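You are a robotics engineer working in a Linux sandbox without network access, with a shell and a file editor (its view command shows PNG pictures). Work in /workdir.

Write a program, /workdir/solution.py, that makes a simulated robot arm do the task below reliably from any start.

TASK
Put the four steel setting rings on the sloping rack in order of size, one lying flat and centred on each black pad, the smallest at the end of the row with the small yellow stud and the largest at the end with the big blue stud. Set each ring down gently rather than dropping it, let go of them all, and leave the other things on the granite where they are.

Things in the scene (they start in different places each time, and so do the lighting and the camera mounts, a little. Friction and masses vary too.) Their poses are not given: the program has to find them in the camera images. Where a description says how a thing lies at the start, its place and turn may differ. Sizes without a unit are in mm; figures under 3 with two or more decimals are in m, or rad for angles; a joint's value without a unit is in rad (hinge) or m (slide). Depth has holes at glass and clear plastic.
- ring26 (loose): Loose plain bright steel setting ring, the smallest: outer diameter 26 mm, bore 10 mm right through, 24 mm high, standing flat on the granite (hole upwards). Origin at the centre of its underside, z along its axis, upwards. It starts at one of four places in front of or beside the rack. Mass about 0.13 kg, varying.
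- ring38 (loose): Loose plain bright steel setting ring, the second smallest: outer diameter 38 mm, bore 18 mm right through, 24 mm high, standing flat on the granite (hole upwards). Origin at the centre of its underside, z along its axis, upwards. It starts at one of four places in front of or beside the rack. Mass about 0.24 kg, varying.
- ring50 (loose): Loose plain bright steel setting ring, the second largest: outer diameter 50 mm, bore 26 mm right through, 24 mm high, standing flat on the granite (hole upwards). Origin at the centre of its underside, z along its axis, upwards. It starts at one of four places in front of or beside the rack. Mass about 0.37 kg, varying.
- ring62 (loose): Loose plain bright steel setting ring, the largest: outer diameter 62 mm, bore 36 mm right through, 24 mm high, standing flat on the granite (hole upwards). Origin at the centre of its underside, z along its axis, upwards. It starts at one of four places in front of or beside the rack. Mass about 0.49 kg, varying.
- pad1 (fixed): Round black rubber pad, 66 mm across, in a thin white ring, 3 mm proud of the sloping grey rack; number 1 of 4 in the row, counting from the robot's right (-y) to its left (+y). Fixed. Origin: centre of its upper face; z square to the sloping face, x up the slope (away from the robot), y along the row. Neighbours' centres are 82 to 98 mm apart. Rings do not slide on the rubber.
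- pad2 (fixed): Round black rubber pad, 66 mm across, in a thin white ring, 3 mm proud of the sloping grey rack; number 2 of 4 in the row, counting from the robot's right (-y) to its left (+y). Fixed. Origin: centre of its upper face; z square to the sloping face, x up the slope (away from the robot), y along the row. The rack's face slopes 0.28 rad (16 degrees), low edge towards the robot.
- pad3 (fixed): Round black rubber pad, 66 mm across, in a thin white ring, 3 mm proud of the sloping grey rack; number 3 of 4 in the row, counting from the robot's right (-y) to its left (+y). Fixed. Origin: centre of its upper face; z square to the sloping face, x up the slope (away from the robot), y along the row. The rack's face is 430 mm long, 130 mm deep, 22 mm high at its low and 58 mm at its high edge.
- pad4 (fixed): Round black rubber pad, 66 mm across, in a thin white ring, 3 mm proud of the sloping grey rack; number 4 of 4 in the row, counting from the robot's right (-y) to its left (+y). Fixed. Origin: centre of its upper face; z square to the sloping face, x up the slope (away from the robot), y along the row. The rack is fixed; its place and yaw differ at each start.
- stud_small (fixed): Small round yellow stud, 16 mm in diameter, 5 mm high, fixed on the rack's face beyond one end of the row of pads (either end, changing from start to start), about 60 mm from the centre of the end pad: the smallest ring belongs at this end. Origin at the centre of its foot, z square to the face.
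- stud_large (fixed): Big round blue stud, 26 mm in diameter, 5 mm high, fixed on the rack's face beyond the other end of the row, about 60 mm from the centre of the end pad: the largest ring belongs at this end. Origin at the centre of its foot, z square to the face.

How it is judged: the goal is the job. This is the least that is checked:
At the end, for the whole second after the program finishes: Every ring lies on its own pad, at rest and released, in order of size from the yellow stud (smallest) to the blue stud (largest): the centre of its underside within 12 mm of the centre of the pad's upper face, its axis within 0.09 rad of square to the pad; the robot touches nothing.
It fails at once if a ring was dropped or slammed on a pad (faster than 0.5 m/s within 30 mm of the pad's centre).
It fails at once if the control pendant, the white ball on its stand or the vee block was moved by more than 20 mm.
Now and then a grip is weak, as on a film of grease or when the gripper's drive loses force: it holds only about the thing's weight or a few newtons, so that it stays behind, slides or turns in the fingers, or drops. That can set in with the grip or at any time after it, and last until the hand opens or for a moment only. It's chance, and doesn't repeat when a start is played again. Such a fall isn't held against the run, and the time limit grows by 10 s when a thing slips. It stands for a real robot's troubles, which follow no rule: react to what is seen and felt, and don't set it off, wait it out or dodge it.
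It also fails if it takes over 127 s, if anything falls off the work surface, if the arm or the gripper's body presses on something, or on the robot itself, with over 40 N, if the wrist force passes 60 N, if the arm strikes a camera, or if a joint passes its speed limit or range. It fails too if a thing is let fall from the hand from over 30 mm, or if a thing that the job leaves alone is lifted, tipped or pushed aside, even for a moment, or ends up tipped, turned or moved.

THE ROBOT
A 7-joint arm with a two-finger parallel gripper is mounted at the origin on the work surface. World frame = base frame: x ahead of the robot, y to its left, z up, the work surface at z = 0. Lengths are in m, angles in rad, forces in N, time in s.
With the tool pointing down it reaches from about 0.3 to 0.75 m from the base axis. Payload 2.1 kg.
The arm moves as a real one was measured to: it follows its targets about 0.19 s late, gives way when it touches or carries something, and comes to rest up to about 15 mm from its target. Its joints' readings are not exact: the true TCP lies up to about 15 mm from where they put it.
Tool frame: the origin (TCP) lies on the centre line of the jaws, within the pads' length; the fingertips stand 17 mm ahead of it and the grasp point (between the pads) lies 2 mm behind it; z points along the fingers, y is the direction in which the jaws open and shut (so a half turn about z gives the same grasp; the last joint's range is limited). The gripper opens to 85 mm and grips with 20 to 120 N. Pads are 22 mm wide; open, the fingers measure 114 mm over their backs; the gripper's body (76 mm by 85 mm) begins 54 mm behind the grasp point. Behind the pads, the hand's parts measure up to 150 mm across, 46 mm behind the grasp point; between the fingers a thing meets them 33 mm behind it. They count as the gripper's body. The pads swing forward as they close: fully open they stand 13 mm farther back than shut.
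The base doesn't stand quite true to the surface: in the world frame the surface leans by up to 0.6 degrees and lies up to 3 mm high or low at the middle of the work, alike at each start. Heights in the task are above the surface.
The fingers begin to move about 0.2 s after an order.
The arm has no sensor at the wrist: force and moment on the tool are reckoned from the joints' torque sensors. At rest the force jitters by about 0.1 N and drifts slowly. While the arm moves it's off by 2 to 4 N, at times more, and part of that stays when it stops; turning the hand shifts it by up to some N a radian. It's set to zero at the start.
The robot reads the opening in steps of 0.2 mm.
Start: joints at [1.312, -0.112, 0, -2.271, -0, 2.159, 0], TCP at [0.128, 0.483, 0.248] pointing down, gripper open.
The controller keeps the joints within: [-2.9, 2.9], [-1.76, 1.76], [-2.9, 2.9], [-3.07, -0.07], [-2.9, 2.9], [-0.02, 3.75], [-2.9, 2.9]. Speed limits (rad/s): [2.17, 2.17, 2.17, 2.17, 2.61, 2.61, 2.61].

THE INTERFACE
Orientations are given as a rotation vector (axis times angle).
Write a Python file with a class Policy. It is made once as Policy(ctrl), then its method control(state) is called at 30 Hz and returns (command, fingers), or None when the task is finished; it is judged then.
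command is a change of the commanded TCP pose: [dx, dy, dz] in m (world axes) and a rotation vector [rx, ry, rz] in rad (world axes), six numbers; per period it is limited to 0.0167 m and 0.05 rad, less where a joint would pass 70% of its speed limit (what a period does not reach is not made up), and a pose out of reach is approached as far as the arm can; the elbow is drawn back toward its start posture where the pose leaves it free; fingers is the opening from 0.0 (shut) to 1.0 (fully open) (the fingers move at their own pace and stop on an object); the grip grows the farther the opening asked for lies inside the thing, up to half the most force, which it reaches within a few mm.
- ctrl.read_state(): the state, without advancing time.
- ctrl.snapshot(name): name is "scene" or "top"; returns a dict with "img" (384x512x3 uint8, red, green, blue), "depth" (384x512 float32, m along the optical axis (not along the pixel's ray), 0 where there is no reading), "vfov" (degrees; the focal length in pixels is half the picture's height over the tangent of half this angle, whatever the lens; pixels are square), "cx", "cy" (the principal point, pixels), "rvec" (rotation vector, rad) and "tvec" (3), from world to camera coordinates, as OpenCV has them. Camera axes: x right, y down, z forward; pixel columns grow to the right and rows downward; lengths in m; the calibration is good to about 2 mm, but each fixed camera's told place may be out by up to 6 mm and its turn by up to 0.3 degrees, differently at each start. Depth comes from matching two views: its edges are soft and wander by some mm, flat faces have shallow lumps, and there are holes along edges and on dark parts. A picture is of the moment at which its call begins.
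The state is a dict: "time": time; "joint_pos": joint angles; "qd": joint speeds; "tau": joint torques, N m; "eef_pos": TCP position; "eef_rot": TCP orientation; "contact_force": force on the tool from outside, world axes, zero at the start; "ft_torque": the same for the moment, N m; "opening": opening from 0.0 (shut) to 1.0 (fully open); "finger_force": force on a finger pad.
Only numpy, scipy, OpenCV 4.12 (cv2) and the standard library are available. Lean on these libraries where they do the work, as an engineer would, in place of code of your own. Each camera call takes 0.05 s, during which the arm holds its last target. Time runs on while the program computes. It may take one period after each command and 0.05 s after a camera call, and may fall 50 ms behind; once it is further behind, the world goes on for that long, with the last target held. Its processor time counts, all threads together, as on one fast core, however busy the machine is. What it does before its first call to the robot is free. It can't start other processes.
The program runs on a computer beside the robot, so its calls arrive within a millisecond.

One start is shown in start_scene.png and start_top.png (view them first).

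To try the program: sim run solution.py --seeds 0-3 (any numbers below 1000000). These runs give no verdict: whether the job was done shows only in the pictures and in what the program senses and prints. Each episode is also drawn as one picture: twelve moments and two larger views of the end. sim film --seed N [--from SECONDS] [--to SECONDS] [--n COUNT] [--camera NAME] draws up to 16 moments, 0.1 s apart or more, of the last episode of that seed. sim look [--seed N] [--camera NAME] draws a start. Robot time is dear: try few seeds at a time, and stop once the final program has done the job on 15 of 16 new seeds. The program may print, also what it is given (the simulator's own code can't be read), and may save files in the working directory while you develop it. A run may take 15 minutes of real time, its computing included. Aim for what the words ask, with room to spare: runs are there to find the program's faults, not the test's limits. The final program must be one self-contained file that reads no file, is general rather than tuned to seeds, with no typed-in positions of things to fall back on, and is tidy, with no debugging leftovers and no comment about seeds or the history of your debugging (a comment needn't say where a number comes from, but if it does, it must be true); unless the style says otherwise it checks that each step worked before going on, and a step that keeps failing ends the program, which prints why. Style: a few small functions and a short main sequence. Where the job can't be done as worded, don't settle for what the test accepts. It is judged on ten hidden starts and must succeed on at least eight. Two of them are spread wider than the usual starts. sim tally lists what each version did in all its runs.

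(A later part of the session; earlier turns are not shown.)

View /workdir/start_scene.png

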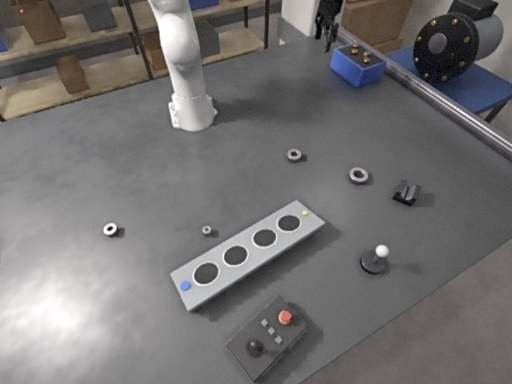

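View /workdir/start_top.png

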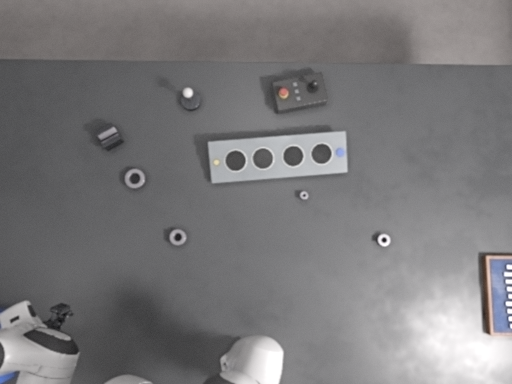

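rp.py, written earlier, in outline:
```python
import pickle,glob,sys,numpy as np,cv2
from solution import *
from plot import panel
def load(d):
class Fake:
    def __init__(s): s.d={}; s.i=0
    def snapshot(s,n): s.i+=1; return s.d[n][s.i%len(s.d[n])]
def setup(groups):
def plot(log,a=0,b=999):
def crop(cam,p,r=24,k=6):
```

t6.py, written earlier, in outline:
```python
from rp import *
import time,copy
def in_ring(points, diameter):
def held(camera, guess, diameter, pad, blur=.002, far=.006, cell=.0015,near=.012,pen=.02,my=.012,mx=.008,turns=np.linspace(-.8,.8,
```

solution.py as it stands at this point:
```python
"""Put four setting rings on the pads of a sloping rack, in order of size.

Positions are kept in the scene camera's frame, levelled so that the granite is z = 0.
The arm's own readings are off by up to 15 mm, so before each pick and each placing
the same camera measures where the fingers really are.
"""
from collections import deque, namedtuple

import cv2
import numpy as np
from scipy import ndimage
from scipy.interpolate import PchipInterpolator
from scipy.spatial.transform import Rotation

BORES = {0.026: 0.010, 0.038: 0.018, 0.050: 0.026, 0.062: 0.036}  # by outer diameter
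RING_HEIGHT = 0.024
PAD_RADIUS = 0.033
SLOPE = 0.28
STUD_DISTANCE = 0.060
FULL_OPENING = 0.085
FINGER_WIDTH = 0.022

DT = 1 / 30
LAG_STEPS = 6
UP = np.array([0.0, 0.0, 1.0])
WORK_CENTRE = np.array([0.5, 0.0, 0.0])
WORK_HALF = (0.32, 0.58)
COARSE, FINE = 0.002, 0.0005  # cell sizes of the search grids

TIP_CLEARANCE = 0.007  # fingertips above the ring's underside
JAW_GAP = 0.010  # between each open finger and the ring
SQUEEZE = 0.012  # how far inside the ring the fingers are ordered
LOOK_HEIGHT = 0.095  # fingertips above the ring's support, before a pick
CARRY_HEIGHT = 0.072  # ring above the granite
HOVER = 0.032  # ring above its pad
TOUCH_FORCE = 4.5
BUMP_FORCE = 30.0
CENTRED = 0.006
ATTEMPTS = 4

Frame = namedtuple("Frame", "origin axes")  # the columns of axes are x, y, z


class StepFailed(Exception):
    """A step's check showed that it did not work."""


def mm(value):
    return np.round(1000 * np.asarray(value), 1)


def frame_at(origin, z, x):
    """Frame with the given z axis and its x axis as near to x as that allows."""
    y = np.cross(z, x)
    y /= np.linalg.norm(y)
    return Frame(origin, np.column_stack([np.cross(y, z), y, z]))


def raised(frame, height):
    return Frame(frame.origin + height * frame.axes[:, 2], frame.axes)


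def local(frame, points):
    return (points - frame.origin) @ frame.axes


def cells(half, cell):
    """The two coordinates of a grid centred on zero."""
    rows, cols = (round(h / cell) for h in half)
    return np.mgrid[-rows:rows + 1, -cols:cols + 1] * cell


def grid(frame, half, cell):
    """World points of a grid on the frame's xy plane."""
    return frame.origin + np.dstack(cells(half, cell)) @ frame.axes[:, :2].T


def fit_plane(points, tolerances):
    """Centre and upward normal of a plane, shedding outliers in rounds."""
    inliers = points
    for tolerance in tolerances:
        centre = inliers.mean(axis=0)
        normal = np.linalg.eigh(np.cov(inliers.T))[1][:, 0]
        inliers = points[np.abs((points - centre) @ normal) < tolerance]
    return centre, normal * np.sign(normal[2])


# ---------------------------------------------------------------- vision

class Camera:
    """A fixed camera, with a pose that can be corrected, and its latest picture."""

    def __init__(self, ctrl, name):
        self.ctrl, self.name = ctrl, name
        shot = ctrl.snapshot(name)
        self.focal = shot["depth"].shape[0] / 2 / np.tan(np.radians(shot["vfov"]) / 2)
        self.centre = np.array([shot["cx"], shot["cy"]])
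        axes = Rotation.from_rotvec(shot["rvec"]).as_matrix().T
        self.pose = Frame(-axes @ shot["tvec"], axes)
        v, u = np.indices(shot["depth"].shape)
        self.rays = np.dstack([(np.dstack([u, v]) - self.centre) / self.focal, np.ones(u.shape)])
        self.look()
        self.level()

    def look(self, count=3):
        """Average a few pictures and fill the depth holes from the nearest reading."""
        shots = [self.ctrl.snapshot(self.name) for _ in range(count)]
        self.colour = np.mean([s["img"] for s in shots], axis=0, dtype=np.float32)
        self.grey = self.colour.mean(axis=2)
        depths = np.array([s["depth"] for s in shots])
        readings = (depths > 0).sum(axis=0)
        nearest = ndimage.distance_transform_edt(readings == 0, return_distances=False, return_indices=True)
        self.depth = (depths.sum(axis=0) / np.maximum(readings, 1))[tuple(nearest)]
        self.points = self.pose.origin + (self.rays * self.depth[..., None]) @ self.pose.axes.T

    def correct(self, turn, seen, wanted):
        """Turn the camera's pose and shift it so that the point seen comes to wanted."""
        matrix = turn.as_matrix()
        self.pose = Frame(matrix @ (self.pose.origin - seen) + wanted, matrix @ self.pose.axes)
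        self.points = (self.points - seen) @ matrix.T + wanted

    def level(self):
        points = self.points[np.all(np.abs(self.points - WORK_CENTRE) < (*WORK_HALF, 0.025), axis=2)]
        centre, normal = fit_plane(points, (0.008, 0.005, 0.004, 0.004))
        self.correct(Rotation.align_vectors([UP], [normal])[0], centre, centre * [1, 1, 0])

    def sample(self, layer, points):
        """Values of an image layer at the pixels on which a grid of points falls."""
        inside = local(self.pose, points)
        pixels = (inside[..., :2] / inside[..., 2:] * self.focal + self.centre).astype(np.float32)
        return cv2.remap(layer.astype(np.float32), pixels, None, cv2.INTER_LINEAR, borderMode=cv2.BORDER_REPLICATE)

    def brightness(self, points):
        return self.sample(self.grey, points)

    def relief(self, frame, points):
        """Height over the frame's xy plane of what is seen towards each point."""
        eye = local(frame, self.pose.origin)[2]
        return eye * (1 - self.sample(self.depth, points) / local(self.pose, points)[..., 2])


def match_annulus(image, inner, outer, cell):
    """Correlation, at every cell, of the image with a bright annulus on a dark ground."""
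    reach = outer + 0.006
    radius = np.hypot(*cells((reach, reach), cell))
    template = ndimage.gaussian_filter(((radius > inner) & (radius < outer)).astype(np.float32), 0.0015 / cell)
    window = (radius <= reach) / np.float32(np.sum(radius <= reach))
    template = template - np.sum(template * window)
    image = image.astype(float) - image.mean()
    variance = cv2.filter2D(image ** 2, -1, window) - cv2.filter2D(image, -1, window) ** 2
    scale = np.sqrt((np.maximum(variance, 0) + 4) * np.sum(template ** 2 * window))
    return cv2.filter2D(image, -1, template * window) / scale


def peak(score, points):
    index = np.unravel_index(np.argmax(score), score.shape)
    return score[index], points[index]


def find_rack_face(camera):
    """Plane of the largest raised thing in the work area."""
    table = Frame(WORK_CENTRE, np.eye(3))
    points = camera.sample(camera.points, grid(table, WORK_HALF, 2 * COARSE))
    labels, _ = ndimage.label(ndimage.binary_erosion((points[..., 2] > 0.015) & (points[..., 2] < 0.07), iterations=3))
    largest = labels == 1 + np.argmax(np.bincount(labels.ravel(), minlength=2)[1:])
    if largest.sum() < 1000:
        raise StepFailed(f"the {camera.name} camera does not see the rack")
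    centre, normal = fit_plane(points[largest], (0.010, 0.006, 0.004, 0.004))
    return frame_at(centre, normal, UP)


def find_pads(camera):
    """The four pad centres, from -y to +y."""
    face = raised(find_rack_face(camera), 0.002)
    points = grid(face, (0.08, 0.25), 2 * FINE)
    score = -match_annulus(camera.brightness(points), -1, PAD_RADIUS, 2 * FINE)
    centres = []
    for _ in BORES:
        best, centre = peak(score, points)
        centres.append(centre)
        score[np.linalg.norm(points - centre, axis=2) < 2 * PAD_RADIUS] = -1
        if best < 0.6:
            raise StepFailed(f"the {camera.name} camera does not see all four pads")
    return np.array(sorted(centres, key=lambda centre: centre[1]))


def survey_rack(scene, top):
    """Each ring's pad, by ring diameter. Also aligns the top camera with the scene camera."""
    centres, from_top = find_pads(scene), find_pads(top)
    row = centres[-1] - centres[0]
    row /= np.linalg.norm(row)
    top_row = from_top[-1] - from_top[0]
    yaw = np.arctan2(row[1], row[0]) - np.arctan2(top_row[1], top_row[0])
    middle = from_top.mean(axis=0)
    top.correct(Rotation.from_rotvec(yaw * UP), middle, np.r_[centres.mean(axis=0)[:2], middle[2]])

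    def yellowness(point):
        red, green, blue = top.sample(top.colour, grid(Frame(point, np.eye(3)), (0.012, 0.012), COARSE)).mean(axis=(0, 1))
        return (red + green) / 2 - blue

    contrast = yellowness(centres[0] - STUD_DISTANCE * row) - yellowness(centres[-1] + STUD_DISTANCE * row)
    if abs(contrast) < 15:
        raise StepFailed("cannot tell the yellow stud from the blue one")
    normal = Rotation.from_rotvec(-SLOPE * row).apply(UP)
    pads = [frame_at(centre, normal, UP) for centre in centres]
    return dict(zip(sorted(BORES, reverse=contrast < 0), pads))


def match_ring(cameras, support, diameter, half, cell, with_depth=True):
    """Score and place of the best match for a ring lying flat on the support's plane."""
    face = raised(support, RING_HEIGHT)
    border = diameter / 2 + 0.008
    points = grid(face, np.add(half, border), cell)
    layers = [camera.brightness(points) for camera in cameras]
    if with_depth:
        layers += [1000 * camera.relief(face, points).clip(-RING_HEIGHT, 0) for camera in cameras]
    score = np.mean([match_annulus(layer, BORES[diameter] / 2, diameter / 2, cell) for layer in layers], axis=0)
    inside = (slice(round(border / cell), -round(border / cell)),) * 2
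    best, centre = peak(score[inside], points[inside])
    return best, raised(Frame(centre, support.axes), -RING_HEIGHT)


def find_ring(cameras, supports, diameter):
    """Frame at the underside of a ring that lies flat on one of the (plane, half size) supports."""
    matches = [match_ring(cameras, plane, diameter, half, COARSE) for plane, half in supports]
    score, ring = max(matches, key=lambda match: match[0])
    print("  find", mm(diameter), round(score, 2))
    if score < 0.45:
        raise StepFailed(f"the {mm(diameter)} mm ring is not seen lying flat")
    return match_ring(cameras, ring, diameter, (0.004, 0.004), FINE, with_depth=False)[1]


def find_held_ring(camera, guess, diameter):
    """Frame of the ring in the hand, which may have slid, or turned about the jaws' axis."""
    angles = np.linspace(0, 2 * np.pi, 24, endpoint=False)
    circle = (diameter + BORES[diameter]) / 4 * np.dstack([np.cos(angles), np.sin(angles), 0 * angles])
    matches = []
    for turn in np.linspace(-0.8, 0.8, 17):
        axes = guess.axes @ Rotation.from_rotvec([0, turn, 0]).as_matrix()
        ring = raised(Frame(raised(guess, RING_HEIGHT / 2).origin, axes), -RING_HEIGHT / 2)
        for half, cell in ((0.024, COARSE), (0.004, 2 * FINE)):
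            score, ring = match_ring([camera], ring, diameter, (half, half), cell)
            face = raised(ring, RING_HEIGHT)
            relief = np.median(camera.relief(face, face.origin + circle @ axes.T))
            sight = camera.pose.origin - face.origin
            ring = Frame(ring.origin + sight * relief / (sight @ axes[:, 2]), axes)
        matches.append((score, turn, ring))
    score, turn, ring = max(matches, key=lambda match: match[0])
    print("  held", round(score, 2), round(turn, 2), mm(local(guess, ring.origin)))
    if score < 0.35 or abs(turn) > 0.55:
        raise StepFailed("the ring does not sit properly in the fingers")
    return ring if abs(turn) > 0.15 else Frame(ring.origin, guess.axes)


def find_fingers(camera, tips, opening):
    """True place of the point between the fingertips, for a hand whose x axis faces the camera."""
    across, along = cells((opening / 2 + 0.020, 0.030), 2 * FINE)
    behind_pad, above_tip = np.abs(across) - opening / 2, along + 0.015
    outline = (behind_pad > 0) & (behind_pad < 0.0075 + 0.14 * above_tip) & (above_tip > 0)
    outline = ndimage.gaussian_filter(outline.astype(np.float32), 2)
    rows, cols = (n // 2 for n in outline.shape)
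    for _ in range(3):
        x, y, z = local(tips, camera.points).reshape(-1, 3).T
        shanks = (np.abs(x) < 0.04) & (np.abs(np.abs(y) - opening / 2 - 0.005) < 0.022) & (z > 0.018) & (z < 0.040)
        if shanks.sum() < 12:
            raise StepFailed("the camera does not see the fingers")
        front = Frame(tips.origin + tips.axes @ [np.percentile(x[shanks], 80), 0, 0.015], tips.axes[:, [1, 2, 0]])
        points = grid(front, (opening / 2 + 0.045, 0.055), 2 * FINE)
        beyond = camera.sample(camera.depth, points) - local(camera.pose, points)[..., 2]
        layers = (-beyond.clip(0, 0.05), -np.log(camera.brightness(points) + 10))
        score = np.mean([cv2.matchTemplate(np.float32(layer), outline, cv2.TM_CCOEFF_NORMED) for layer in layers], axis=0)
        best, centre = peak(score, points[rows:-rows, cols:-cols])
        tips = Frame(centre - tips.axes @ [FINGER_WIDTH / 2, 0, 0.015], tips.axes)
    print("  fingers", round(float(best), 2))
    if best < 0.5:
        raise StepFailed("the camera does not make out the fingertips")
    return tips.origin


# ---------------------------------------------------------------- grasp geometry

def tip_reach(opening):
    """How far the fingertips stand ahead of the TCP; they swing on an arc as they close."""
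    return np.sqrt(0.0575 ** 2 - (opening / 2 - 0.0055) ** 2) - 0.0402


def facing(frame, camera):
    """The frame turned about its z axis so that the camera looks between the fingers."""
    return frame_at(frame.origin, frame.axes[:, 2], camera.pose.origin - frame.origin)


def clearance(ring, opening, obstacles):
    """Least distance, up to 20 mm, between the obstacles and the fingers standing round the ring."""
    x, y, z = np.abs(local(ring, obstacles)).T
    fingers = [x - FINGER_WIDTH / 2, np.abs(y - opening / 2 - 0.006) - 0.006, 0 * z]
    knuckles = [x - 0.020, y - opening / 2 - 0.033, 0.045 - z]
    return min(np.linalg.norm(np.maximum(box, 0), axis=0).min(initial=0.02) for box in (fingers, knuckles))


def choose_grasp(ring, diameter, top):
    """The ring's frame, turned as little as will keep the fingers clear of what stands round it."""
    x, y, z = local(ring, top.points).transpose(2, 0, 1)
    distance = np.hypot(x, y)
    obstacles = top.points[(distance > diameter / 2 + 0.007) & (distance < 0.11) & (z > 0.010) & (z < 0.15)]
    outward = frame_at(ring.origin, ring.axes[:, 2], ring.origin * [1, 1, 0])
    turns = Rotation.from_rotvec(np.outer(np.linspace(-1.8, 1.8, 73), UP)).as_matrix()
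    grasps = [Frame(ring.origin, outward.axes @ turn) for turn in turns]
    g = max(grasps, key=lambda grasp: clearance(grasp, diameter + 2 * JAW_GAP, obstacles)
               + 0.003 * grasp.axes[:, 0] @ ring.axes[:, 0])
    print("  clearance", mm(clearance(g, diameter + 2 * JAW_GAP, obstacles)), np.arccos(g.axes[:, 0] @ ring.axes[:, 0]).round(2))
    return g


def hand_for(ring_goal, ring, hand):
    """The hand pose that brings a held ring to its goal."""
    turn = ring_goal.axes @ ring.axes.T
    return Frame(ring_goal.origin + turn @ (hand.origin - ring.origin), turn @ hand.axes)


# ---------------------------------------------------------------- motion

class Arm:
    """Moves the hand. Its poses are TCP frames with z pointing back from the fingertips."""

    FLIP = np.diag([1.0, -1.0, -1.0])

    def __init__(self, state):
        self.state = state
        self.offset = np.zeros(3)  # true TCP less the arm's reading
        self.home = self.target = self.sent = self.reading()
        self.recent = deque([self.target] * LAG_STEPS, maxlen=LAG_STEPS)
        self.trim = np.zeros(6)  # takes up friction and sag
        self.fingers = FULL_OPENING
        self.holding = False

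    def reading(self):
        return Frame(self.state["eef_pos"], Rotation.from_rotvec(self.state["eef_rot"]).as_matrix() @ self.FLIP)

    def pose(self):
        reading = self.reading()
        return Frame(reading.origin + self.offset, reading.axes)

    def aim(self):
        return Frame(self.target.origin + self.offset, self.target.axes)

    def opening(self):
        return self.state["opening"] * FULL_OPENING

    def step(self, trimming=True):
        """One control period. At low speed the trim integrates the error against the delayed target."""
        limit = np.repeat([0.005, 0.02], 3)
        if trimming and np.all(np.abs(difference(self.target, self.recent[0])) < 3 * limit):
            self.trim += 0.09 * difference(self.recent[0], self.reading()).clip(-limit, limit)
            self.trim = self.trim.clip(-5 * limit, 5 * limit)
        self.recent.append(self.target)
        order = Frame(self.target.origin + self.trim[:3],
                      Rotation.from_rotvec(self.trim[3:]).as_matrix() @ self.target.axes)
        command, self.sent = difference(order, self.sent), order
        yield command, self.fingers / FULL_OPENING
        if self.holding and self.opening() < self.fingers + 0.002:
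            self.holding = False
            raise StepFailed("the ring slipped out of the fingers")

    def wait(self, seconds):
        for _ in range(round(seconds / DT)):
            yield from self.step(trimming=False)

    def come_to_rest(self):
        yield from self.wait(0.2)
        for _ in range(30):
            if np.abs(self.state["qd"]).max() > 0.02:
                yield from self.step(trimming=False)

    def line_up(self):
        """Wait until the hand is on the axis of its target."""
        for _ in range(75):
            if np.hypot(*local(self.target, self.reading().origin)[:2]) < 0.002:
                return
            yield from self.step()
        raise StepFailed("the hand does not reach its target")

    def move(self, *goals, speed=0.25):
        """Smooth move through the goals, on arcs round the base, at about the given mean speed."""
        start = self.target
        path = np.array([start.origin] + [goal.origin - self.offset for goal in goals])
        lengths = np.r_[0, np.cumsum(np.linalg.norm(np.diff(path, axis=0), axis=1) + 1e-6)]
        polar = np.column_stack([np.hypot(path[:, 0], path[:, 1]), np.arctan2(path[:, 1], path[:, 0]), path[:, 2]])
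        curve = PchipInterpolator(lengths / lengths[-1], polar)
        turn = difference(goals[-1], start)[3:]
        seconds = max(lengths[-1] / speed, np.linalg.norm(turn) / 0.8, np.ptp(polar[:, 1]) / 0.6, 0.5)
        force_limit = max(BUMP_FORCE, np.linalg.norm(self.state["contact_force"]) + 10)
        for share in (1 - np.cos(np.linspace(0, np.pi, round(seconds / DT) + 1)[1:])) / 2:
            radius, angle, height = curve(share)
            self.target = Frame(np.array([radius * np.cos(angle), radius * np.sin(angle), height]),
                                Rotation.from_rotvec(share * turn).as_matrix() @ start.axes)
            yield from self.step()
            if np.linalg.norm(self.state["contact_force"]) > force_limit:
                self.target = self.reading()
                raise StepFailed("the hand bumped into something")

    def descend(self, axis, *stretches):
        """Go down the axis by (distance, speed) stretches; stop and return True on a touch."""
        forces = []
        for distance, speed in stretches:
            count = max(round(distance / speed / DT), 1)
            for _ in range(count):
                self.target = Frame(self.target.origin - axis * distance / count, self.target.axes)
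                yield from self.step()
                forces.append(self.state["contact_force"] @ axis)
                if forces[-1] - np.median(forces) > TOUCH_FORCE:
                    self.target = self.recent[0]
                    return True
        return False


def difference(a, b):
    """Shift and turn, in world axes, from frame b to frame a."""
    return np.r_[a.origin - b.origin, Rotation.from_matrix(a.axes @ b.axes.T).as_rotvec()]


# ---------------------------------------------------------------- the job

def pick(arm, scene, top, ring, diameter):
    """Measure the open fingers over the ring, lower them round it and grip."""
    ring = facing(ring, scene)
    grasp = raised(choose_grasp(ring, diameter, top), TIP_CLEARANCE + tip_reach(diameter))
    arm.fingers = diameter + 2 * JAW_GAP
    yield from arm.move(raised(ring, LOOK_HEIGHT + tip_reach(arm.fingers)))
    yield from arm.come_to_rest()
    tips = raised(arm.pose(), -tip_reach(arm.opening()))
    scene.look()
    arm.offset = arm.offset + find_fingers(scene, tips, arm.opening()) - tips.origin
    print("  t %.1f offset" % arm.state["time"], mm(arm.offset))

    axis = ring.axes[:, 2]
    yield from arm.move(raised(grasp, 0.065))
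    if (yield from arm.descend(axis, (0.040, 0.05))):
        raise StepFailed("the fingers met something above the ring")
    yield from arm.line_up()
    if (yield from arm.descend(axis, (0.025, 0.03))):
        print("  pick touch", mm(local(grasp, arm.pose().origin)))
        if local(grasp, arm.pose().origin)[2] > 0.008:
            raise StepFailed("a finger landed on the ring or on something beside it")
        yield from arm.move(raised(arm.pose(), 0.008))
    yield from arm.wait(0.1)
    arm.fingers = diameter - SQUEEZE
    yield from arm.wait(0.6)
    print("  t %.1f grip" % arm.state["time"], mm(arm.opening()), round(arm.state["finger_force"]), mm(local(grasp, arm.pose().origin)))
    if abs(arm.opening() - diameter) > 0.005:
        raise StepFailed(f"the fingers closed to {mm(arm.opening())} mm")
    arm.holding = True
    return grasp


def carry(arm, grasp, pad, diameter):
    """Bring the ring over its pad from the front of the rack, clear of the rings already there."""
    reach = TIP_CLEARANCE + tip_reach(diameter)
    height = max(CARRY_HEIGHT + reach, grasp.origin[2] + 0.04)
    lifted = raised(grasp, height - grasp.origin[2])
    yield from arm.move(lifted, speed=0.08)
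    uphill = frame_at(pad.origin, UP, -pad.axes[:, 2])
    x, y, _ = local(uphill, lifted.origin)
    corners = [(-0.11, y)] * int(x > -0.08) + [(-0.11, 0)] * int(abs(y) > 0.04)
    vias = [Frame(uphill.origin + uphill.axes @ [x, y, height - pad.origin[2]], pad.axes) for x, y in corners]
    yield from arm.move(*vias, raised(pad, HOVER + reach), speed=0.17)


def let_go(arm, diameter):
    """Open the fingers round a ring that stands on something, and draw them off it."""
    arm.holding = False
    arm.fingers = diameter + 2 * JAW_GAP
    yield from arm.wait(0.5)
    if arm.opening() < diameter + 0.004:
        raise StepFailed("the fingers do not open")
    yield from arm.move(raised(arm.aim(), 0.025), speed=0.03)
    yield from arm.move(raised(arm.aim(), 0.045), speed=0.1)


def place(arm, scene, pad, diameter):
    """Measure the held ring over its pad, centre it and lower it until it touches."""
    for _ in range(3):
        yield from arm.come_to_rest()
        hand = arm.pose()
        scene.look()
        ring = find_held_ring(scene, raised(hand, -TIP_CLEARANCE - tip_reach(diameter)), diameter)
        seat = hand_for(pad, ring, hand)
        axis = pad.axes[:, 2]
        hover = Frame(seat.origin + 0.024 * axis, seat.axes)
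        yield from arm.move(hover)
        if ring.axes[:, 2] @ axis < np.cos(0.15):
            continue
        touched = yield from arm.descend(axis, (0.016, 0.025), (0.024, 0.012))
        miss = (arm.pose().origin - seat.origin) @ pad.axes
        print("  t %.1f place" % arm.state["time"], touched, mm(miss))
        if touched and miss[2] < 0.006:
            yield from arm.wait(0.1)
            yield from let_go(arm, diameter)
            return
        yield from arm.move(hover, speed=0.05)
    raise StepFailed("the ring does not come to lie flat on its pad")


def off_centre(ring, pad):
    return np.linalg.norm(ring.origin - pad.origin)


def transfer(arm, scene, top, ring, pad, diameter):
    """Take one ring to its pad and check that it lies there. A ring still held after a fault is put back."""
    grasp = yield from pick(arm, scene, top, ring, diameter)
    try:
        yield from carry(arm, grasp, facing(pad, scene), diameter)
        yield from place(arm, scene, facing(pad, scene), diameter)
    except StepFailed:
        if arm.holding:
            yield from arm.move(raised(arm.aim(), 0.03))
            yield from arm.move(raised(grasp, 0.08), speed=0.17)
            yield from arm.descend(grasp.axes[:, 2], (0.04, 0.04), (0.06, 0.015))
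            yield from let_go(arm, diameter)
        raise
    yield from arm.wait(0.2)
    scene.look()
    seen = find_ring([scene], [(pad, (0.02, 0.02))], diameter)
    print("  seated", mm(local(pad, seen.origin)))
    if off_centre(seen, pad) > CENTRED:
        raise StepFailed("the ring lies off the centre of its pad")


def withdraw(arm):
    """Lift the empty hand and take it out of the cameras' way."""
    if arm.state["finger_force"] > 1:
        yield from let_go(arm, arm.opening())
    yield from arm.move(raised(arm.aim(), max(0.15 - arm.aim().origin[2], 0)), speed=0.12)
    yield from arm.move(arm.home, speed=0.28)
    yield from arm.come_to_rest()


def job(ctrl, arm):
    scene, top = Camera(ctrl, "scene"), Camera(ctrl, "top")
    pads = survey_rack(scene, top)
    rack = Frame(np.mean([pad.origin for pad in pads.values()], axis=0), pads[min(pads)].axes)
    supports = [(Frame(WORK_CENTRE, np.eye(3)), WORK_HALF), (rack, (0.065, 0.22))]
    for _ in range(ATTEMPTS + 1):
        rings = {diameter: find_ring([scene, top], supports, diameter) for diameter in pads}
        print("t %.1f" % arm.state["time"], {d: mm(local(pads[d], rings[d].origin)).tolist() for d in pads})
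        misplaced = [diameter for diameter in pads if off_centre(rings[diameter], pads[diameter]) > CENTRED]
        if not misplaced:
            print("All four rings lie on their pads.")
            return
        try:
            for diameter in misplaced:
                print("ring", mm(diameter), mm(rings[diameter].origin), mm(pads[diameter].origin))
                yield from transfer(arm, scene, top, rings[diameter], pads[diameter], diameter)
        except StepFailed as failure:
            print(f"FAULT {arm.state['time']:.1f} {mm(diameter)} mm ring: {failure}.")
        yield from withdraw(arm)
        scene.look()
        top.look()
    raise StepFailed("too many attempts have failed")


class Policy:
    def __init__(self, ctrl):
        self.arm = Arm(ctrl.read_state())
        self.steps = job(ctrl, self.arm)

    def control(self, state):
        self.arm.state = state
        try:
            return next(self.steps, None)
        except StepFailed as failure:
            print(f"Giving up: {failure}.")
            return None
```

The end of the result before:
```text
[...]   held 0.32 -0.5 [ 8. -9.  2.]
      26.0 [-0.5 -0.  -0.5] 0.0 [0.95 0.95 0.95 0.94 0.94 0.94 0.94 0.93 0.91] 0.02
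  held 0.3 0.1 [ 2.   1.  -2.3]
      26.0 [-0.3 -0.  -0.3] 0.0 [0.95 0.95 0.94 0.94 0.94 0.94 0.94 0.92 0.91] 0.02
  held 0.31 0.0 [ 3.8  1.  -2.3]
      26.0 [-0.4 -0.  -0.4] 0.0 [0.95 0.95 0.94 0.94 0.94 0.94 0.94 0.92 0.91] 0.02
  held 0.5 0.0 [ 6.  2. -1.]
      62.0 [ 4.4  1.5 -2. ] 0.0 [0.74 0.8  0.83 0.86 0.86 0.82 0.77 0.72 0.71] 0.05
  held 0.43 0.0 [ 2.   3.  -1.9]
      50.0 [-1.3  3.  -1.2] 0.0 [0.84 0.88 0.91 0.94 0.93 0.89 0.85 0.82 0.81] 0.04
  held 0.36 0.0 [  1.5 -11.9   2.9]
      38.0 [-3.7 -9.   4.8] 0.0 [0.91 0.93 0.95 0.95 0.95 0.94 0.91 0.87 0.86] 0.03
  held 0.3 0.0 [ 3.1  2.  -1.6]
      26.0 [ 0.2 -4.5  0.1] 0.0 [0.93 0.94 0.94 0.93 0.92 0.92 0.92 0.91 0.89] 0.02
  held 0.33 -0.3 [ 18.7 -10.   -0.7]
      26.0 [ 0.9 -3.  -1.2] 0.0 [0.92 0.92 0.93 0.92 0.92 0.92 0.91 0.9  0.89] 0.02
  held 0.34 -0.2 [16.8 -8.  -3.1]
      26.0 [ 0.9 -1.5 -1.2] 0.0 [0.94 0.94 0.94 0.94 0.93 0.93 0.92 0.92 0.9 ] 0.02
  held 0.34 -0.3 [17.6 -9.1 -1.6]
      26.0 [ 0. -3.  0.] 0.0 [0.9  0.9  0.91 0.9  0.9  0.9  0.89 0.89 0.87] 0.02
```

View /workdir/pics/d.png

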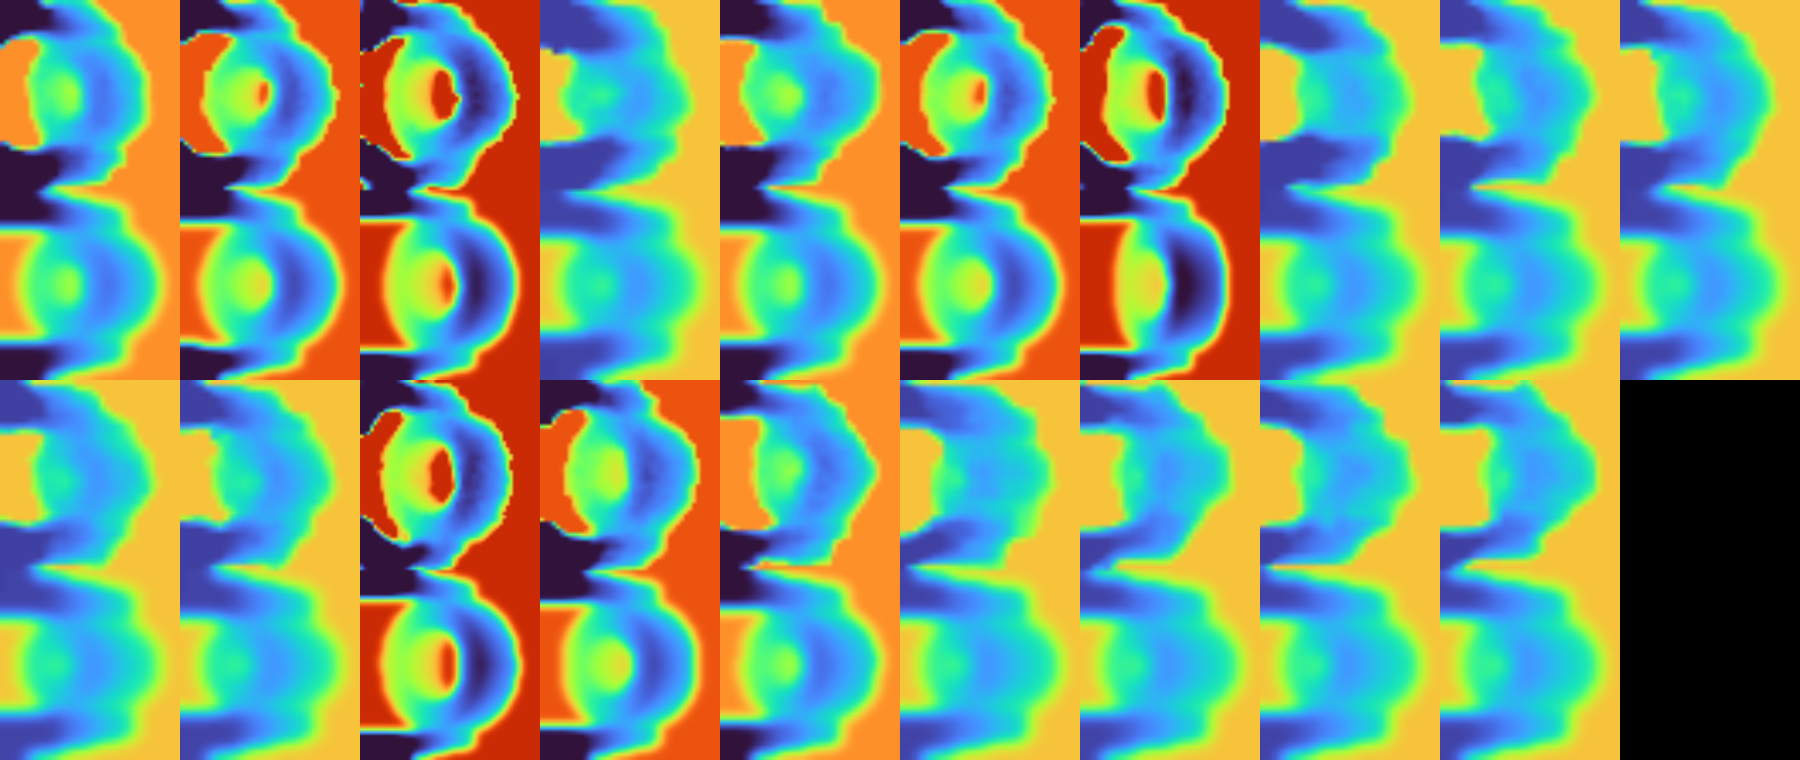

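```bash
cd /workdir; cat > t7.py <<'E'
from rp import *
import solution
def wander(r):
  log,G=load(r)
  t=np.array([l[0]['time'] for l in log]); P=np.array([l[0]['eef_pos']+l[2] for l in log]); ff=np.array([l[0]['finger_force'] for l in log]); fing=np.array([l[4] for l in log])
  for i in range(1,len(t)):
    closing=fing[i]<fing[i-1]-.025 and P[i,2]<.09; opening=fing[i]>fing[i-1]+.025 and ff[i]>2
    if not(closing or opening): continue
    ax=Arm(log[i][0]).reading(); ax=Frame(log[i][1]+log[i][2],Arm(log[i][0]).reading().axes)
    L=local(ax,P)*1000; o=[]
    for rng in (range(i,max(i-200,0),-1),range(i,min(i+200,len(t)))):
      o.append([next((round(float(np.hypot(*L[j,:2])),1) for j in rng if L[j,2]>h),None) for h in (5,10,20,30,40,50)])
    print(r,round(t[i],1),'grip' if closing else 'rel ','down',o[0],'up',o[1])
if __name__=='__main__':
  for r in sys.argv[1:]: wander(r)
E
python3 t7.py r224500 r254286
cat > t8.py <<'E'
from rp import *
for r in sys.argv[1:]:
  log,G=load(r); c,sc,top,pads=setup(G)
  rack = Frame(np.mean([pad.origin for pad in pads.values()], axis=0), pads[min(pads)].axes)
  for k in (0,-1):
    if k:
      if G[-1][0]!='top': continue
      c.d={g[0]:g[2] for g in G[-2:]}; sc.look(); top.look()
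    out=[]
    for d in BORES:
      S=[];Pt=[]
      for sup,half in[(Frame(WORK_CENTRE, np.eye(3)), WORK_HALF), (rack, (0.065, 0.22))]:
        face=raised(sup,RING_HEIGHT); pts=grid(face,np.add(half,.04),COARSE)
        L=[x.brightness(pts) for x in(sc,top)]+[1000*x.relief(face,pts).clip(-RING_HEIGHT,0) for x in(sc,top)]
        s=np.mean([match_annulus(l,BORES[d]/2,d/2,COARSE) for l in L],0); S.append(s[20:-20,20:-20].ravel()); Pt.append(pts[20:-20,20:-20].reshape(-1,3))
      S=np.concatenate(S);Pt=np.vstack(Pt); a,p=peak(S,Pt); S[np.linalg.norm(Pt-p,axis=1)<.03]=0; b,q=peak(S,Pt)
      out.append('%.2f/%.2f%s'%(a,b,mm(q).round().astype(int)))
    print(r,k,*out)
E
python3 t8.py r224500 r254286 r210077 r218342
python3 -c "
from rp import *
log,G=load('r224500')
for l in log:
  if 13<l[0]['time']<14.2: print(round(l[0]['time'],2),mm(l[0]['eef_pos']),l[0]['contact_force'].round(1),round(l[0]['finger_force']))
"
```

```text
r224500 7.8 grip down [0.7, 0.9, 0.8, 0.8, 0.2, 2.4] up [5.4, 6.6, 8.3, 9.1, 9.6, 9.9]
r224500 14.1 rel  down [1.2, 0.6, 0.4, 1.1, 6.6, 19.9] up [6.7, 9.3, 11.0, 10.7, 11.7, 12.5]
r224500 20.1 grip down [0.9, 0.9, 0.8, 3.4, 3.1, 3.4] up [4.9, 5.9, 7.0, 7.8, 8.6, 8.8]
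r224500 25.3 rel  down [0.6, 0.2, 0.7, 2.9, 19.5, 40.8] up [6.0, 9.3, 10.7, 9.5, 10.0, 10.7]
r224500 31.6 grip down [1.6, 1.9, 2.1, 2.1, 0.9, 0.8] up [3.8, 4.6, 5.5, 5.9, 6.3, 6.4]
r224500 38.0 rel  down [1.1, 1.4, 4.0, 11.2, 24.2, 119.8] up [7.9, 9.8, 10.5, 8.9, 9.3, 10.0]
r224500 45.0 grip down [0.7, 0.6, 0.7, 4.5, 4.1, 4.3] up [4.1, 5.0, 5.9, 7.1, 7.5, 7.8]
r224500 53.2 rel  down [0.2, 2.2, 0.8, 3.6, 31.0, 59.0] up [5.9, 8.4, 9.7, 9.8, 10.7, 11.4]
r254286 7.5 grip down [0.5, 0.5, 1.0, 2.6, 2.4, 2.2] up [5.9, 6.5, 8.2, 9.1, 9.7, 9.9]
r254286 13.1 rel  down [0.6, 0.5, 0.5, 3.2, 20.1, 45.1] up [5.2, 9.3, 11.6, 10.7, 11.3, 12.1]
r254286 20.3 grip down [1.9, 1.9, 0.8, 2.1, 4.1, 5.8] up [6.4, 7.9, 9.6, 10.6, 11.3, 11.6]
r254286 33.4 grip down [0.7, 0.8, 1.3, 0.3, 1.8, 3.1] up [5.9, 7.4, 8.9, 9.6, 10.0, 10.2]
r254286 41.5 rel  down [0.6, 1.7, 0.8, 1.6, 13.4, 33.4] up [6.8, 10.0, 10.8, 9.4, 9.9, 10.6]
r254286 47.7 grip down [0.8, 0.6, 0.5, 3.1, 2.7, 2.9] up [3.7, 4.1, 5.7, 6.6, 7.4, 7.7]
r254286 53.4 rel  down [0.7, 0.1, 0.8, 17.7, 40.6, 65.4] up [7.9, 10.1, 10.1, 8.6, 9.1, 9.8]
r254286 60.7 grip down [0.8, 0.8, 0.7, 4.4, 4.1, 4.3] up [4.2, 5.1, 6.1, 7.0, 7.8, 8.0]
r254286 68.7 rel  down [1.3, 1.0, 0.4, 9.7, 38.3, 64.5] up [8.5, 9.2, 9.8, 8.8, 9.2, 9.8]
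r224500 0 0.86/0.43[ 550 -138   24] 0.84/0.37[ 558 -134   24] 0.79/0.32[456  46  24] 0.88/0.35[516 354  24]
r224500 -1 0.74/0.44[ 550 -138   24] 0.79/0.37[ 558 -134   24] 0.80/0.32[ 564 -130   24] 0.78/0.35[634  92  65]
r254286 0 0.78/0.43[662 -70  24] 0.81/0.37[666 -62  24] 0.81/0.32[604 320  24] 0.86/0.32[432 122  24]
r254286 -1 0.77/0.42[662 -70  24] 0.78/0.37[666 -64  24] 0.81/0.31[670 -58  24] 0.81/0.30[656 185  66]
r210077 0 0.82/0.44[ 564 -156   24] 0.80/0.38[638 234  24] 0.83/0.33[640 228  24] 0.86/0.42[540 396  24]
r210077 -1 0.82/0.43[ 564 -156   24] 0.79/0.39[636 234  24] 0.83/0.33[640 228  24] 0.87/0.40[540 396  24]
r218342 0 0.84/0.44[550 264  24] 0.83/0.38[ 570 -134   24] 0.84/0.32[560 254  24] 0.83/0.36[412 110  24]
13.03 [613.5 -83.   78.3] [ 5.5 -8.   0.7] 19
13.06 [613.6 -83.   78. ] [ 5.7 -7.9  0.7] 19
13.09 [613.6 -83.   77.8] [ 5.6 -7.7  0.8] 19
13.12 [613.7 -83.1  77.5] [ 5.5 -7.8  0.9] 19
13.16 [613.7 -83.1  77.2] [ 5.6 -7.8  0.8] 19
13.19 [613.8 -83.1  76.9] [ 5.6 -7.8  0.9] 19
13.22 [613.8 -83.1  76.6] [ 5.5 -8.   0.8] 19
13.26 [613.8 -83.1  76.3] [ 5.3 -8.1  0.5] 19
13.29 [613.9 -83.1  76. ] [ 5.3 -8.4  0.6] 19
13.32 [613.9 -83.1  75.6] [ 4.9 -8.4  0.7] 19
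13.36 [614.  -83.1  75.3] [ 4.3 -8.2  1.8] 19
13.39 [614.1 -83.1  75.1] [ 3.7 -8.2  3.1] 19
13.43 [614.1 -83.1  75. ] [ 3.4 -7.8  2.9] 19
13.46 [614.1 -83.1  75. ] [ 3.2 -7.9  2.7] 19
13.49 [614.1 -83.1  75. ] [ 3.1 -7.9  2.9] 19
13.53 [614.1 -83.1  75. ] [ 3.2 -7.9  3.1] 19
13.56 [614.1 -83.1  75. ] [ 3.2 -7.9  3.2] 19
13.59 [614.2 -83.1  75. ] [ 3.3 -8.   3.2] 19
13.62 [614.2 -83.1  74.9] [ 3.4 -8.2  3.2] 19
13.66 [614.4 -83.2  74.8] [ 3.3 -8.3  3.2] 19
13.69 [614.5 -83.2  74.7] [ 3.5 -8.2  3.4] 19
13.72 [614.7 -83.3  74.5] [ 3.7 -8.3  3.3] 20
13.76 [614.9 -83.4  74.2] [ 3.9 -8.3  3.2] 20
13.79 [615.2 -83.4  73.9] [ 3.9 -8.2  3.5] 20
13.82 [615.4 -83.5  73.5] [ 3.9 -8.2  3.5] 20
13.86 [615.7 -83.6  73.1] [ 3.9 -8.2  4. ] 21
13.89 [616.  -83.7  72.6] [ 3.8 -7.7  4. ] 21
13.93 [616.2 -83.7  72.1] [ 3.6 -8.1  4. ] 21
13.96 [616.5 -83.8  71.6] [-13.5  -5.2  33.7] 62
13.99 [616.7 -83.8  71.9] [ 2.2 -7.5  7. ] 59
14.03 [616.7 -83.8  71.9] [-0.5 -6.9  8.3] 59
14.06 [616.7 -83.8  71.9] [-0.7 -7.   8.8] 59
14.09 [616.7 -83.8  71.9] [-0.7 -7.   8.8] 59
14.12 [616.7 -83.8  71.9] [-0.7 -7.   8.8] 59
14.16 [616.7 -83.8  71.9] [-0.7 -7.   8.9] 59
14.19 [616.7 -83.8  71.9] [-0.7 -7.   8.8] 59
```

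```bash
cd /workdir; python3 - <<'E'
s=open('solution.py').read()
def between(a,b,new):
    global s
    i=s.index(a); j=s.index(b,i); s=s[:i]+new+s[j:]
def rep(a,b):
    global s
    assert s.count(a)==1,a
    s=s.replace(a,b)
rep('if score < 0.45:','if score < 0.5:')
between('def find_held_ring','def find_fingers','''def in_fingers(x, y, z, opening):
    """Which points lie inside the fingers; z is the height above their tips."""
    behind_pad = np.abs(y) - opening / 2
    return (np.abs(x) < FINGER_WIDTH / 2) & (behind_pad > 0) & (behind_pad < 0.0075 + 0.14 * z) & (z > 0)


def in_ring(x, y, z, diameter):
    """Which points lie inside a ring centred on the origin."""
    radius = np.hypot(x, y)
    return (radius < diameter / 2) & (radius > BORES[diameter] / 2) & (np.abs(z) < RING_HEIGHT / 2)


def match_template(image, template, points):
    """Best correlation, the point at its centre and the patch of the image there."""
    score = cv2.matchTemplate(np.float32(image), np.float32(template), cv2.TM_CCOEFF_NORMED)
    row, col = np.unravel_index(np.argmax(score), score.shape)
    rows, cols = template.shape
    return score[row, col], points[row + rows // 2, col + cols // 2], image[row:row + rows, col:col + cols]


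def find_held_ring(camera, guess, diameter, pad):
    """Frame of the ring in the hand, by comparing depth with renderings of it at several turns."""
    cell, near, far = 0.0015, -diameter / 2 - 0.012, diameter / 2 + 0.006
    half = (diameter / 2 + 0.012, diameter / 2 + 0.008)
    centre = raised(guess, RING_HEIGHT / 2).origin
    sight = centre - camera.pose.origin
    view = frame_at(centre, sight / np.linalg.norm(sight), guess.axes[:, 1])
    ranges = np.arange(-0.06, far, cell)
    block = (grid(view, half, cell)[:, :, None] + np.outer(ranges, view.axes[:, 2]) - centre) @ guess.axes
    fingers = in_fingers(*np.moveaxis(block + (RING_HEIGHT / 2 - TIP_CLEARANCE) * UP, -1, 0), diameter)
    angles = np.linspace(-1.0, 1.0, 21)
    turns = Rotation.from_rotvec(np.outer(angles, [0, 1, 0])).as_matrix()
    solids = (fingers | in_ring(*np.moveaxis(block @ turn, -1, 0), diameter) for turn in turns)
    renderings = [ndimage.gaussian_filter(np.where(solid, ranges, far).min(axis=2).clip(near), 1.3) for solid in solids]
    for _ in range(3):
        points = grid(view, np.add(half, 0.021), cell)
        aloft = local(pad, camera.sample(camera.points, points))[..., 2] > 0.008
        depth = np.where(aloft, camera.relief(view, points), far).clip(near, far)
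        matches = [match_template(depth, rendering, points) for rendering in renderings]
        # A turn is believed only where it fits clearly better than none.
        best = np.argmax([match[0] + 0.04 * (abs(angle) < 0.05) for match, angle in zip(matches, angles)])
        (score, centre, patch), rendering = matches[best], renderings[best]
        beyond = np.median((patch - rendering)[(rendering > near + 0.002) & (rendering < 0.003)])
        view = raised(Frame(centre, view.axes), beyond)
    print("  held", round(float(score), 2), angles[best].round(1), mm(local(guess, view.origin) - UP * 0.012))
    if score < 0.65 or abs(angles[best]) > 0.65:
        raise StepFailed("the ring does not sit properly in the fingers")
    return raised(Frame(view.origin, guess.axes @ turns[best]), -RING_HEIGHT / 2)


''')
rep('''    behind_pad, above_tip = np.abs(across) - opening / 2, along + 0.015
    outline = (behind_pad > 0) & (behind_pad < 0.0075 + 0.14 * above_tip) & (above_tip > 0)
    outline = ndimage.gaussian_filter(outline.astype(np.float32), 2)
    rows, cols = (n // 2 for n in outline.shape)
''','''    outline = ndimage.gaussian_filter(np.float32(in_fingers(0, across, along + 0.015, opening)), 2)
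''')
rep('''        layers = (-beyond.clip(0, 0.05), -np.log(camera.brightness(points) + 10))
        score = np.mean([cv2.matchTemplate(np.float32(layer), outline, cv2.TM_CCOEFF_NORMED) for layer in layers], axis=0)
        best, centre = peak(score, points[rows:-rows, cols:-cols])
''','''        near_and_dark = -zscore(beyond.clip(0, 0.05), axis=None) - zscore(np.log(camera.brightness(points) + 10), axis=None)
        best, centre, _ = match_template(near_and_dark, outline, points)
''')
rep('import Rotation\n','import Rotation\nfrom scipy.stats import zscore\n')
rep('''        command, self.sent = difference(order, self.sent), order
        yield command''','''        command = difference(order, self.sent)
        command /= max(1, np.linalg.norm(command[:3]) / 0.0165, np.linalg.norm(command[3:]) / 0.049)
        self.sent = shifted(self.sent, command)
        yield command''')
rep('''        order = Frame(self.target.origin + self.trim[:3],
                      Rotation.from_rotvec(self.trim[3:]).as_matrix() @ self.target.axes)
        command = difference(order, self.sent)''','''        command = difference(shifted(self.target, self.trim), self.sent)''')
between('def difference(a, b)','# ---------------------------------------------------------------- the job','')
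rep('def cells(','''def difference(a, b):
    """Shift and turn, in world axes, from frame b to frame a."""
    return np.r_[a.origin - b.origin, Rotation.from_matrix(a.axes @ b.axes.T).as_rotvec()]


def shifted(frame, change):
    return Frame(frame.origin + change[:3], Rotation.from_rotvec(change[3:]).as_matrix() @ frame.axes)


def cells(''')
rep('''    def descend(self''','''    def rise(self, distance, speed):
        """Back off along the hand's axis. The joints' friction reverses, and so must the sideways trim."""
        self.trim[:2] *= -0.8
        yield from self.move(raised(self.aim(), distance), speed=speed)

    def descend(self''')
rep('BUMP_FORCE = 30.0\n','BUMP_FORCE = 30.0\nFIRM_GRIP = 45.0\n')
rep('ATTEMPTS = 4','ATTEMPTS = 4  # for each ring')
rep('import deque,','import Counter, deque,')
between('    yield from arm.wait(0.1)\n    arm.fingers = diameter - SQUEEZE','class Policy','''    yield from arm.wait(0.1)
    arm.fingers = diameter - SQUEEZE
    yield from arm.wait(0.6)
    gripped = arm.opening()
    print("  t %.1f grip" % arm.state["time"], mm(arm.opening()), round(arm.state["finger_force"]), mm(local(grasp, arm.pose().origin)))
    if abs(gripped - diameter) > 0.005:
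        yield from let_go(arm, diameter)
        raise StepFailed(f"the fingers closed to {mm(gripped)} mm")
    arm.holding = True
    return grasp


def carry(arm, grasp, pad, diameter):
    """Lift the ring and bring it over its pad from the front, clear of the rings already there."""
    reach = TIP_CLEARANCE + tip_reach(diameter)
    height = max(CARRY_HEIGHT + reach, grasp.origin[2] + 0.04)
    yield from arm.rise(height - grasp.origin[2], speed=0.08)
    if arm.state["finger_force"] < FIRM_GRIP:
        raise StepFailed("the grip has gone weak")
    uphill = frame_at(pad.origin, UP, -pad.axes[:, 2])
    x, y, _ = local(uphill, grasp.origin)
    corners = [(-0.11, y)] * int(x > -0.08) + [(-0.11, 0)] * int(abs(y) > 0.04)
    vias = [Frame(uphill.origin + uphill.axes @ [x, y, height - pad.origin[2]], pad.axes) for x, y in corners]
    yield from arm.move(*vias, raised(pad, HOVER + reach), speed=0.17)


def let_go(arm, diameter):
    """Open the fingers round a ring that stands on something, and draw them off it."""
    arm.holding = False
    arm.fingers = diameter + 2 * JAW_GAP
    yield from arm.wait(0.5)
    if arm.opening() < diameter + 0.004:
        raise StepFailed("the fingers do not open")
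    yield from arm.rise(0.075, speed=0.06)


def place(arm, scene, pad, diameter):
    """Measure the held ring over its pad, centre it and lower it until it touches."""
    axis = pad.axes[:, 2]
    for _ in range(3):
        yield from arm.come_to_rest()
        hand = arm.pose()
        scene.look()
        ring = find_held_ring(scene, raised(hand, -TIP_CLEARANCE - tip_reach(diameter)), diameter, pad)
        seat = hand_for(pad, ring, hand)
        if ring.axes[:, 2] @ axis > np.cos(0.15):
            yield from arm.move(Frame(seat.origin + 0.024 * axis, seat.axes))
            touched = yield from arm.descend(axis, (0.016, 0.025), (0.024, 0.012))
            miss = (arm.pose().origin - seat.origin) @ pad.axes
            print("  t %.1f place" % arm.state["time"], touched, mm(miss), round(arm.state["finger_force"]))
            if touched and miss[2] < 0.007:
                yield from arm.wait(0.1)
                yield from let_go(arm, diameter)
                return
        yield from arm.move(Frame(seat.origin + HOVER * axis, seat.axes), speed=0.05)
    raise StepFailed("the ring does not come to lie flat on its pad")


def put_back(arm, grasp, diameter):
    """Set a held ring down where it was picked up."""
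    if np.hypot(*local(grasp, arm.aim().origin)[:2]) > 0.01:
        yield from arm.rise(0.03, speed=0.08)
        yield from arm.move(raised(grasp, 0.08), speed=0.17)
    distance = local(grasp, arm.aim().origin)[2]
    if (yield from arm.descend(grasp.axes[:, 2], (max(distance - 0.025, 0), 0.05), (0.045, 0.02))):
        yield from let_go(arm, diameter)


def off_centre(ring, pad):
    return np.linalg.norm(ring.origin - pad.origin)


def transfer(arm, scene, top, ring, pad, diameter):
    """Take one ring to its pad and check that it lies there."""
    pad = facing(pad, scene)
    grasp = yield from pick(arm, scene, top, ring, diameter)
    try:
        yield from carry(arm, grasp, pad, diameter)
        yield from place(arm, scene, pad, diameter)
    except StepFailed as failure:
        if arm.holding:
            print("  putting back:", failure)
            yield from put_back(arm, grasp, diameter)
        raise
    scene.look()
    seen = find_ring([scene], [(pad, (0.02, 0.02))], diameter)
    print("  seated", mm(local(pad, seen.origin)))
    if off_centre(seen, pad) > CENTRED:
        raise StepFailed("the ring lies off the centre of its pad")


def withdraw(arm):
    """Lift the empty hand and take it out of the cameras' way."""
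    yield from arm.move(raised(arm.aim(), max(0.15 - arm.aim().origin[2], 0)), speed=0.12)
    yield from arm.move(arm.home, speed=0.28)
    yield from arm.come_to_rest()


def job(ctrl, arm):
    scene, top = Camera(ctrl, "scene"), Camera(ctrl, "top")
    pads = survey_rack(scene, top)
    rack = Frame(np.mean([pad.origin for pad in pads.values()], axis=0), pads[min(pads)].axes)
    supports = [(Frame(WORK_CENTRE, np.eye(3)), WORK_HALF), (rack, (0.065, 0.22))]
    attempts = Counter()
    while True:
        rings = {diameter: find_ring([scene, top], supports, diameter) for diameter in pads}
        print("t %.1f" % arm.state["time"], {d: mm(local(pads[d], rings[d].origin)).tolist() for d in pads})
        misplaced = [diameter for diameter in pads if off_centre(rings[diameter], pads[diameter]) > CENTRED]
        if not misplaced:
            print("All four rings lie on their pads.")
            return
        for diameter in misplaced:
            attempts[diameter] += 1
            if attempts[diameter] > ATTEMPTS:
                raise StepFailed(f"the {mm(diameter)} mm ring is not on its pad after {ATTEMPTS} attempts")
            print("ring", mm(diameter), mm(rings[diameter].origin), mm(pads[diameter].origin))
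            try:
                yield from transfer(arm, scene, top, rings[diameter], pads[diameter], diameter)
            except StepFailed as failure:
                if arm.holding:
                    raise
                print(f"FAULT {arm.state['time']:.1f} {mm(diameter)} mm ring: {failure}.")
                break
        yield from withdraw(arm)
        scene.look()
        top.look()


''')
open('solution.py','w').write(s)
E
cat >> t5.py <<'E'
import io,contextlib
E=[]
for d,sc,st,zt in data:
    a=Arm(st); tips=raised(a.pose(),-tip_reach(a.opening())); f=io.StringIO()
    with contextlib.redirect_stdout(f): p=find_fingers(sc,tips,a.opening())
    E.append([*(1000*(p-tips.origin-[0,0,zt])),float(f.getvalue().split()[1])])
E=np.array(E); print(E[:,2].mean(),E[:,2].std(),E[:,2].min(),E[:,2].max(),E[:,3].min())
E
sed -i 's/^for args in \[.*/for args in []:/' t5.py; python3 t5.py
python3 -c "
from t6 import *
for sc,g,d,p in getdata(('r224500','r218342')):
    t=time.process_time(); find_held_ring(sc,g,d,p); print(round(time.process_time()-t,2),end='')
"
```

```text
1.4267056198217742 2.7957304108854117 -2.050930087327294 13.027520796464465 0.86
  held 0.95 0.0 [-0.5  0.  -0.6]
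0.06  held 0.94 0.0 [ 0.5 -0.  -1.6]
0.08  held 0.86 0.0 [ 1.  -6.  -1.1]
0.1  held 0.86 0.0 [ 4.3  1.5 -2.1]
0.1  held 0.93 0.0 [-1.3  3.  -1.3]
0.08  held 0.95 0.0 [-3.7 -9.   4.7]
0.06  held 0.92 0.0 [ 0.1 -4.5  0.1]
0.05  held 0.92 0.0 [ 0.8 -3.  -1.2]
0.04  held 0.93 0.0 [ 0.8 -1.5 -1.3]
0.04  held 0.9 0.0 [ 0. -3.  0.]
0.04
```

```bash
cd /workdir; python3 - <<'E'
s=open('solution.py').read()
def rep(a,b):
    global s
    assert s.count(a)==1,a
    s=s.replace(a,b)
rep('from scipy.stats import zscore\n','')
rep('''        near_and_dark = -zscore(beyond.clip(0, 0.05), axis=None) - zscore(np.log(camera.brightness(points) + 10), axis=None)
        best, centre, _ = match_template(near_and_dark, outline, points)
''','''        nearness, darkness = -beyond.clip(0, 0.05), -np.log(camera.brightness(points) + 10)
        best, centre, _ = match_template([nearness, darkness], outline, points)
''')
rep('''def match_template(image, template, points):
    """Best correlation, the point at its centre and the patch of the image there."""
    score = cv2.matchTemplate(np.float32(image), np.float32(template), cv2.TM_CCOEFF_NORMED)
''','''def match_template(layers, template, points):
    """Best mean correlation, the point at its centre and the patch of the first layer there."""
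    score = np.mean([cv2.matchTemplate(np.float32(layer), np.float32(template), cv2.TM_CCOEFF_NORMED)
                     for layer in layers], axis=0)
''')
rep('image[row:row + rows','layers[0][row:row + rows')
rep('match_template(depth, rendering','match_template([depth], rendering')
open('solution.py','w').write(s)
E
cat > t9.py <<'E'
exec(open('t5.py').read().split('def ff')[0])
import io,contextlib,re,solution
src=open('solution.py').read()
rng=np.random.default_rng(0)
def test(name,reps):
  s=src
  for a,b in reps: assert a in s,a; s=s.replace(a,b)
  ns={}; exec(s,ns); E=[]
  for d,sc,st,zt in data:
   for k in range(3):
    a=Arm(st); tips=raised(a.pose(),-tip_reach(a.opening())); f=io.StringIO()
    g=Frame(tips.origin+[-.008,.006,-.008]+np.random.default_rng(len(E)).uniform(-.018,.018,3),tips.axes)
    with contextlib.redirect_stdout(f): p=ns['find_fingers'](sc,g,a.opening())
    E.append([*(1000*(p-tips.origin-[0,0,zt])),float(f.getvalue().split()[1])])
  E=np.array(E); print(name,np.round([E[:,2].mean(),E[:,2].std(),E[:,2].min(),E[:,2].max(),E[:,3].min()],2),np.ptp(E.reshape(-1,3,4),axis=1).max(0).round(1))
test('base',[])
test('taper',[('0.0075 + 0.14 * z','0.0075 + 0.14 * z + 1.5*np.maximum(z-.034,0)')])
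test('taper2',[('0.0075 + 0.14 * z','0.0075 + 0.14 * z + 1.5*np.maximum(z-.028,0)')])
test('short',[('opening / 2 + 0.020, 0.030','opening / 2 + 0.020, 0.025'),('along + 0.015','along + 0.005'),('0, 0.015]','0, 0.005]')])
test('narrow',[('opening / 2 + 0.020, 0.030','opening / 2 + 0.014, 0.025'),('along + 0.015','along + 0.010'),('0, 0.015]','0, 0.010]')])
E
OMP_NUM_THREADS=1 python3 t9.py
```

```text
base [ 1.64  2.7  -1.98 12.78  0.83] [0.7 0.8 1.4 0. ]
taper [ 7.53  2.87  4.83 20.25  0.86] [1.1 1.2 1.7 0. ]
taper2 [10.58  3.    6.83 23.24  0.84] [1.1 1.  1.9 0. ]
short [ 4.68  3.06  1.02 17.27  0.79] [0.9 0.8 1.4 0. ]
narrow [ 4.82  3.13  0.83 17.78  0.81] [0.7 1.  1.  0. ]
```

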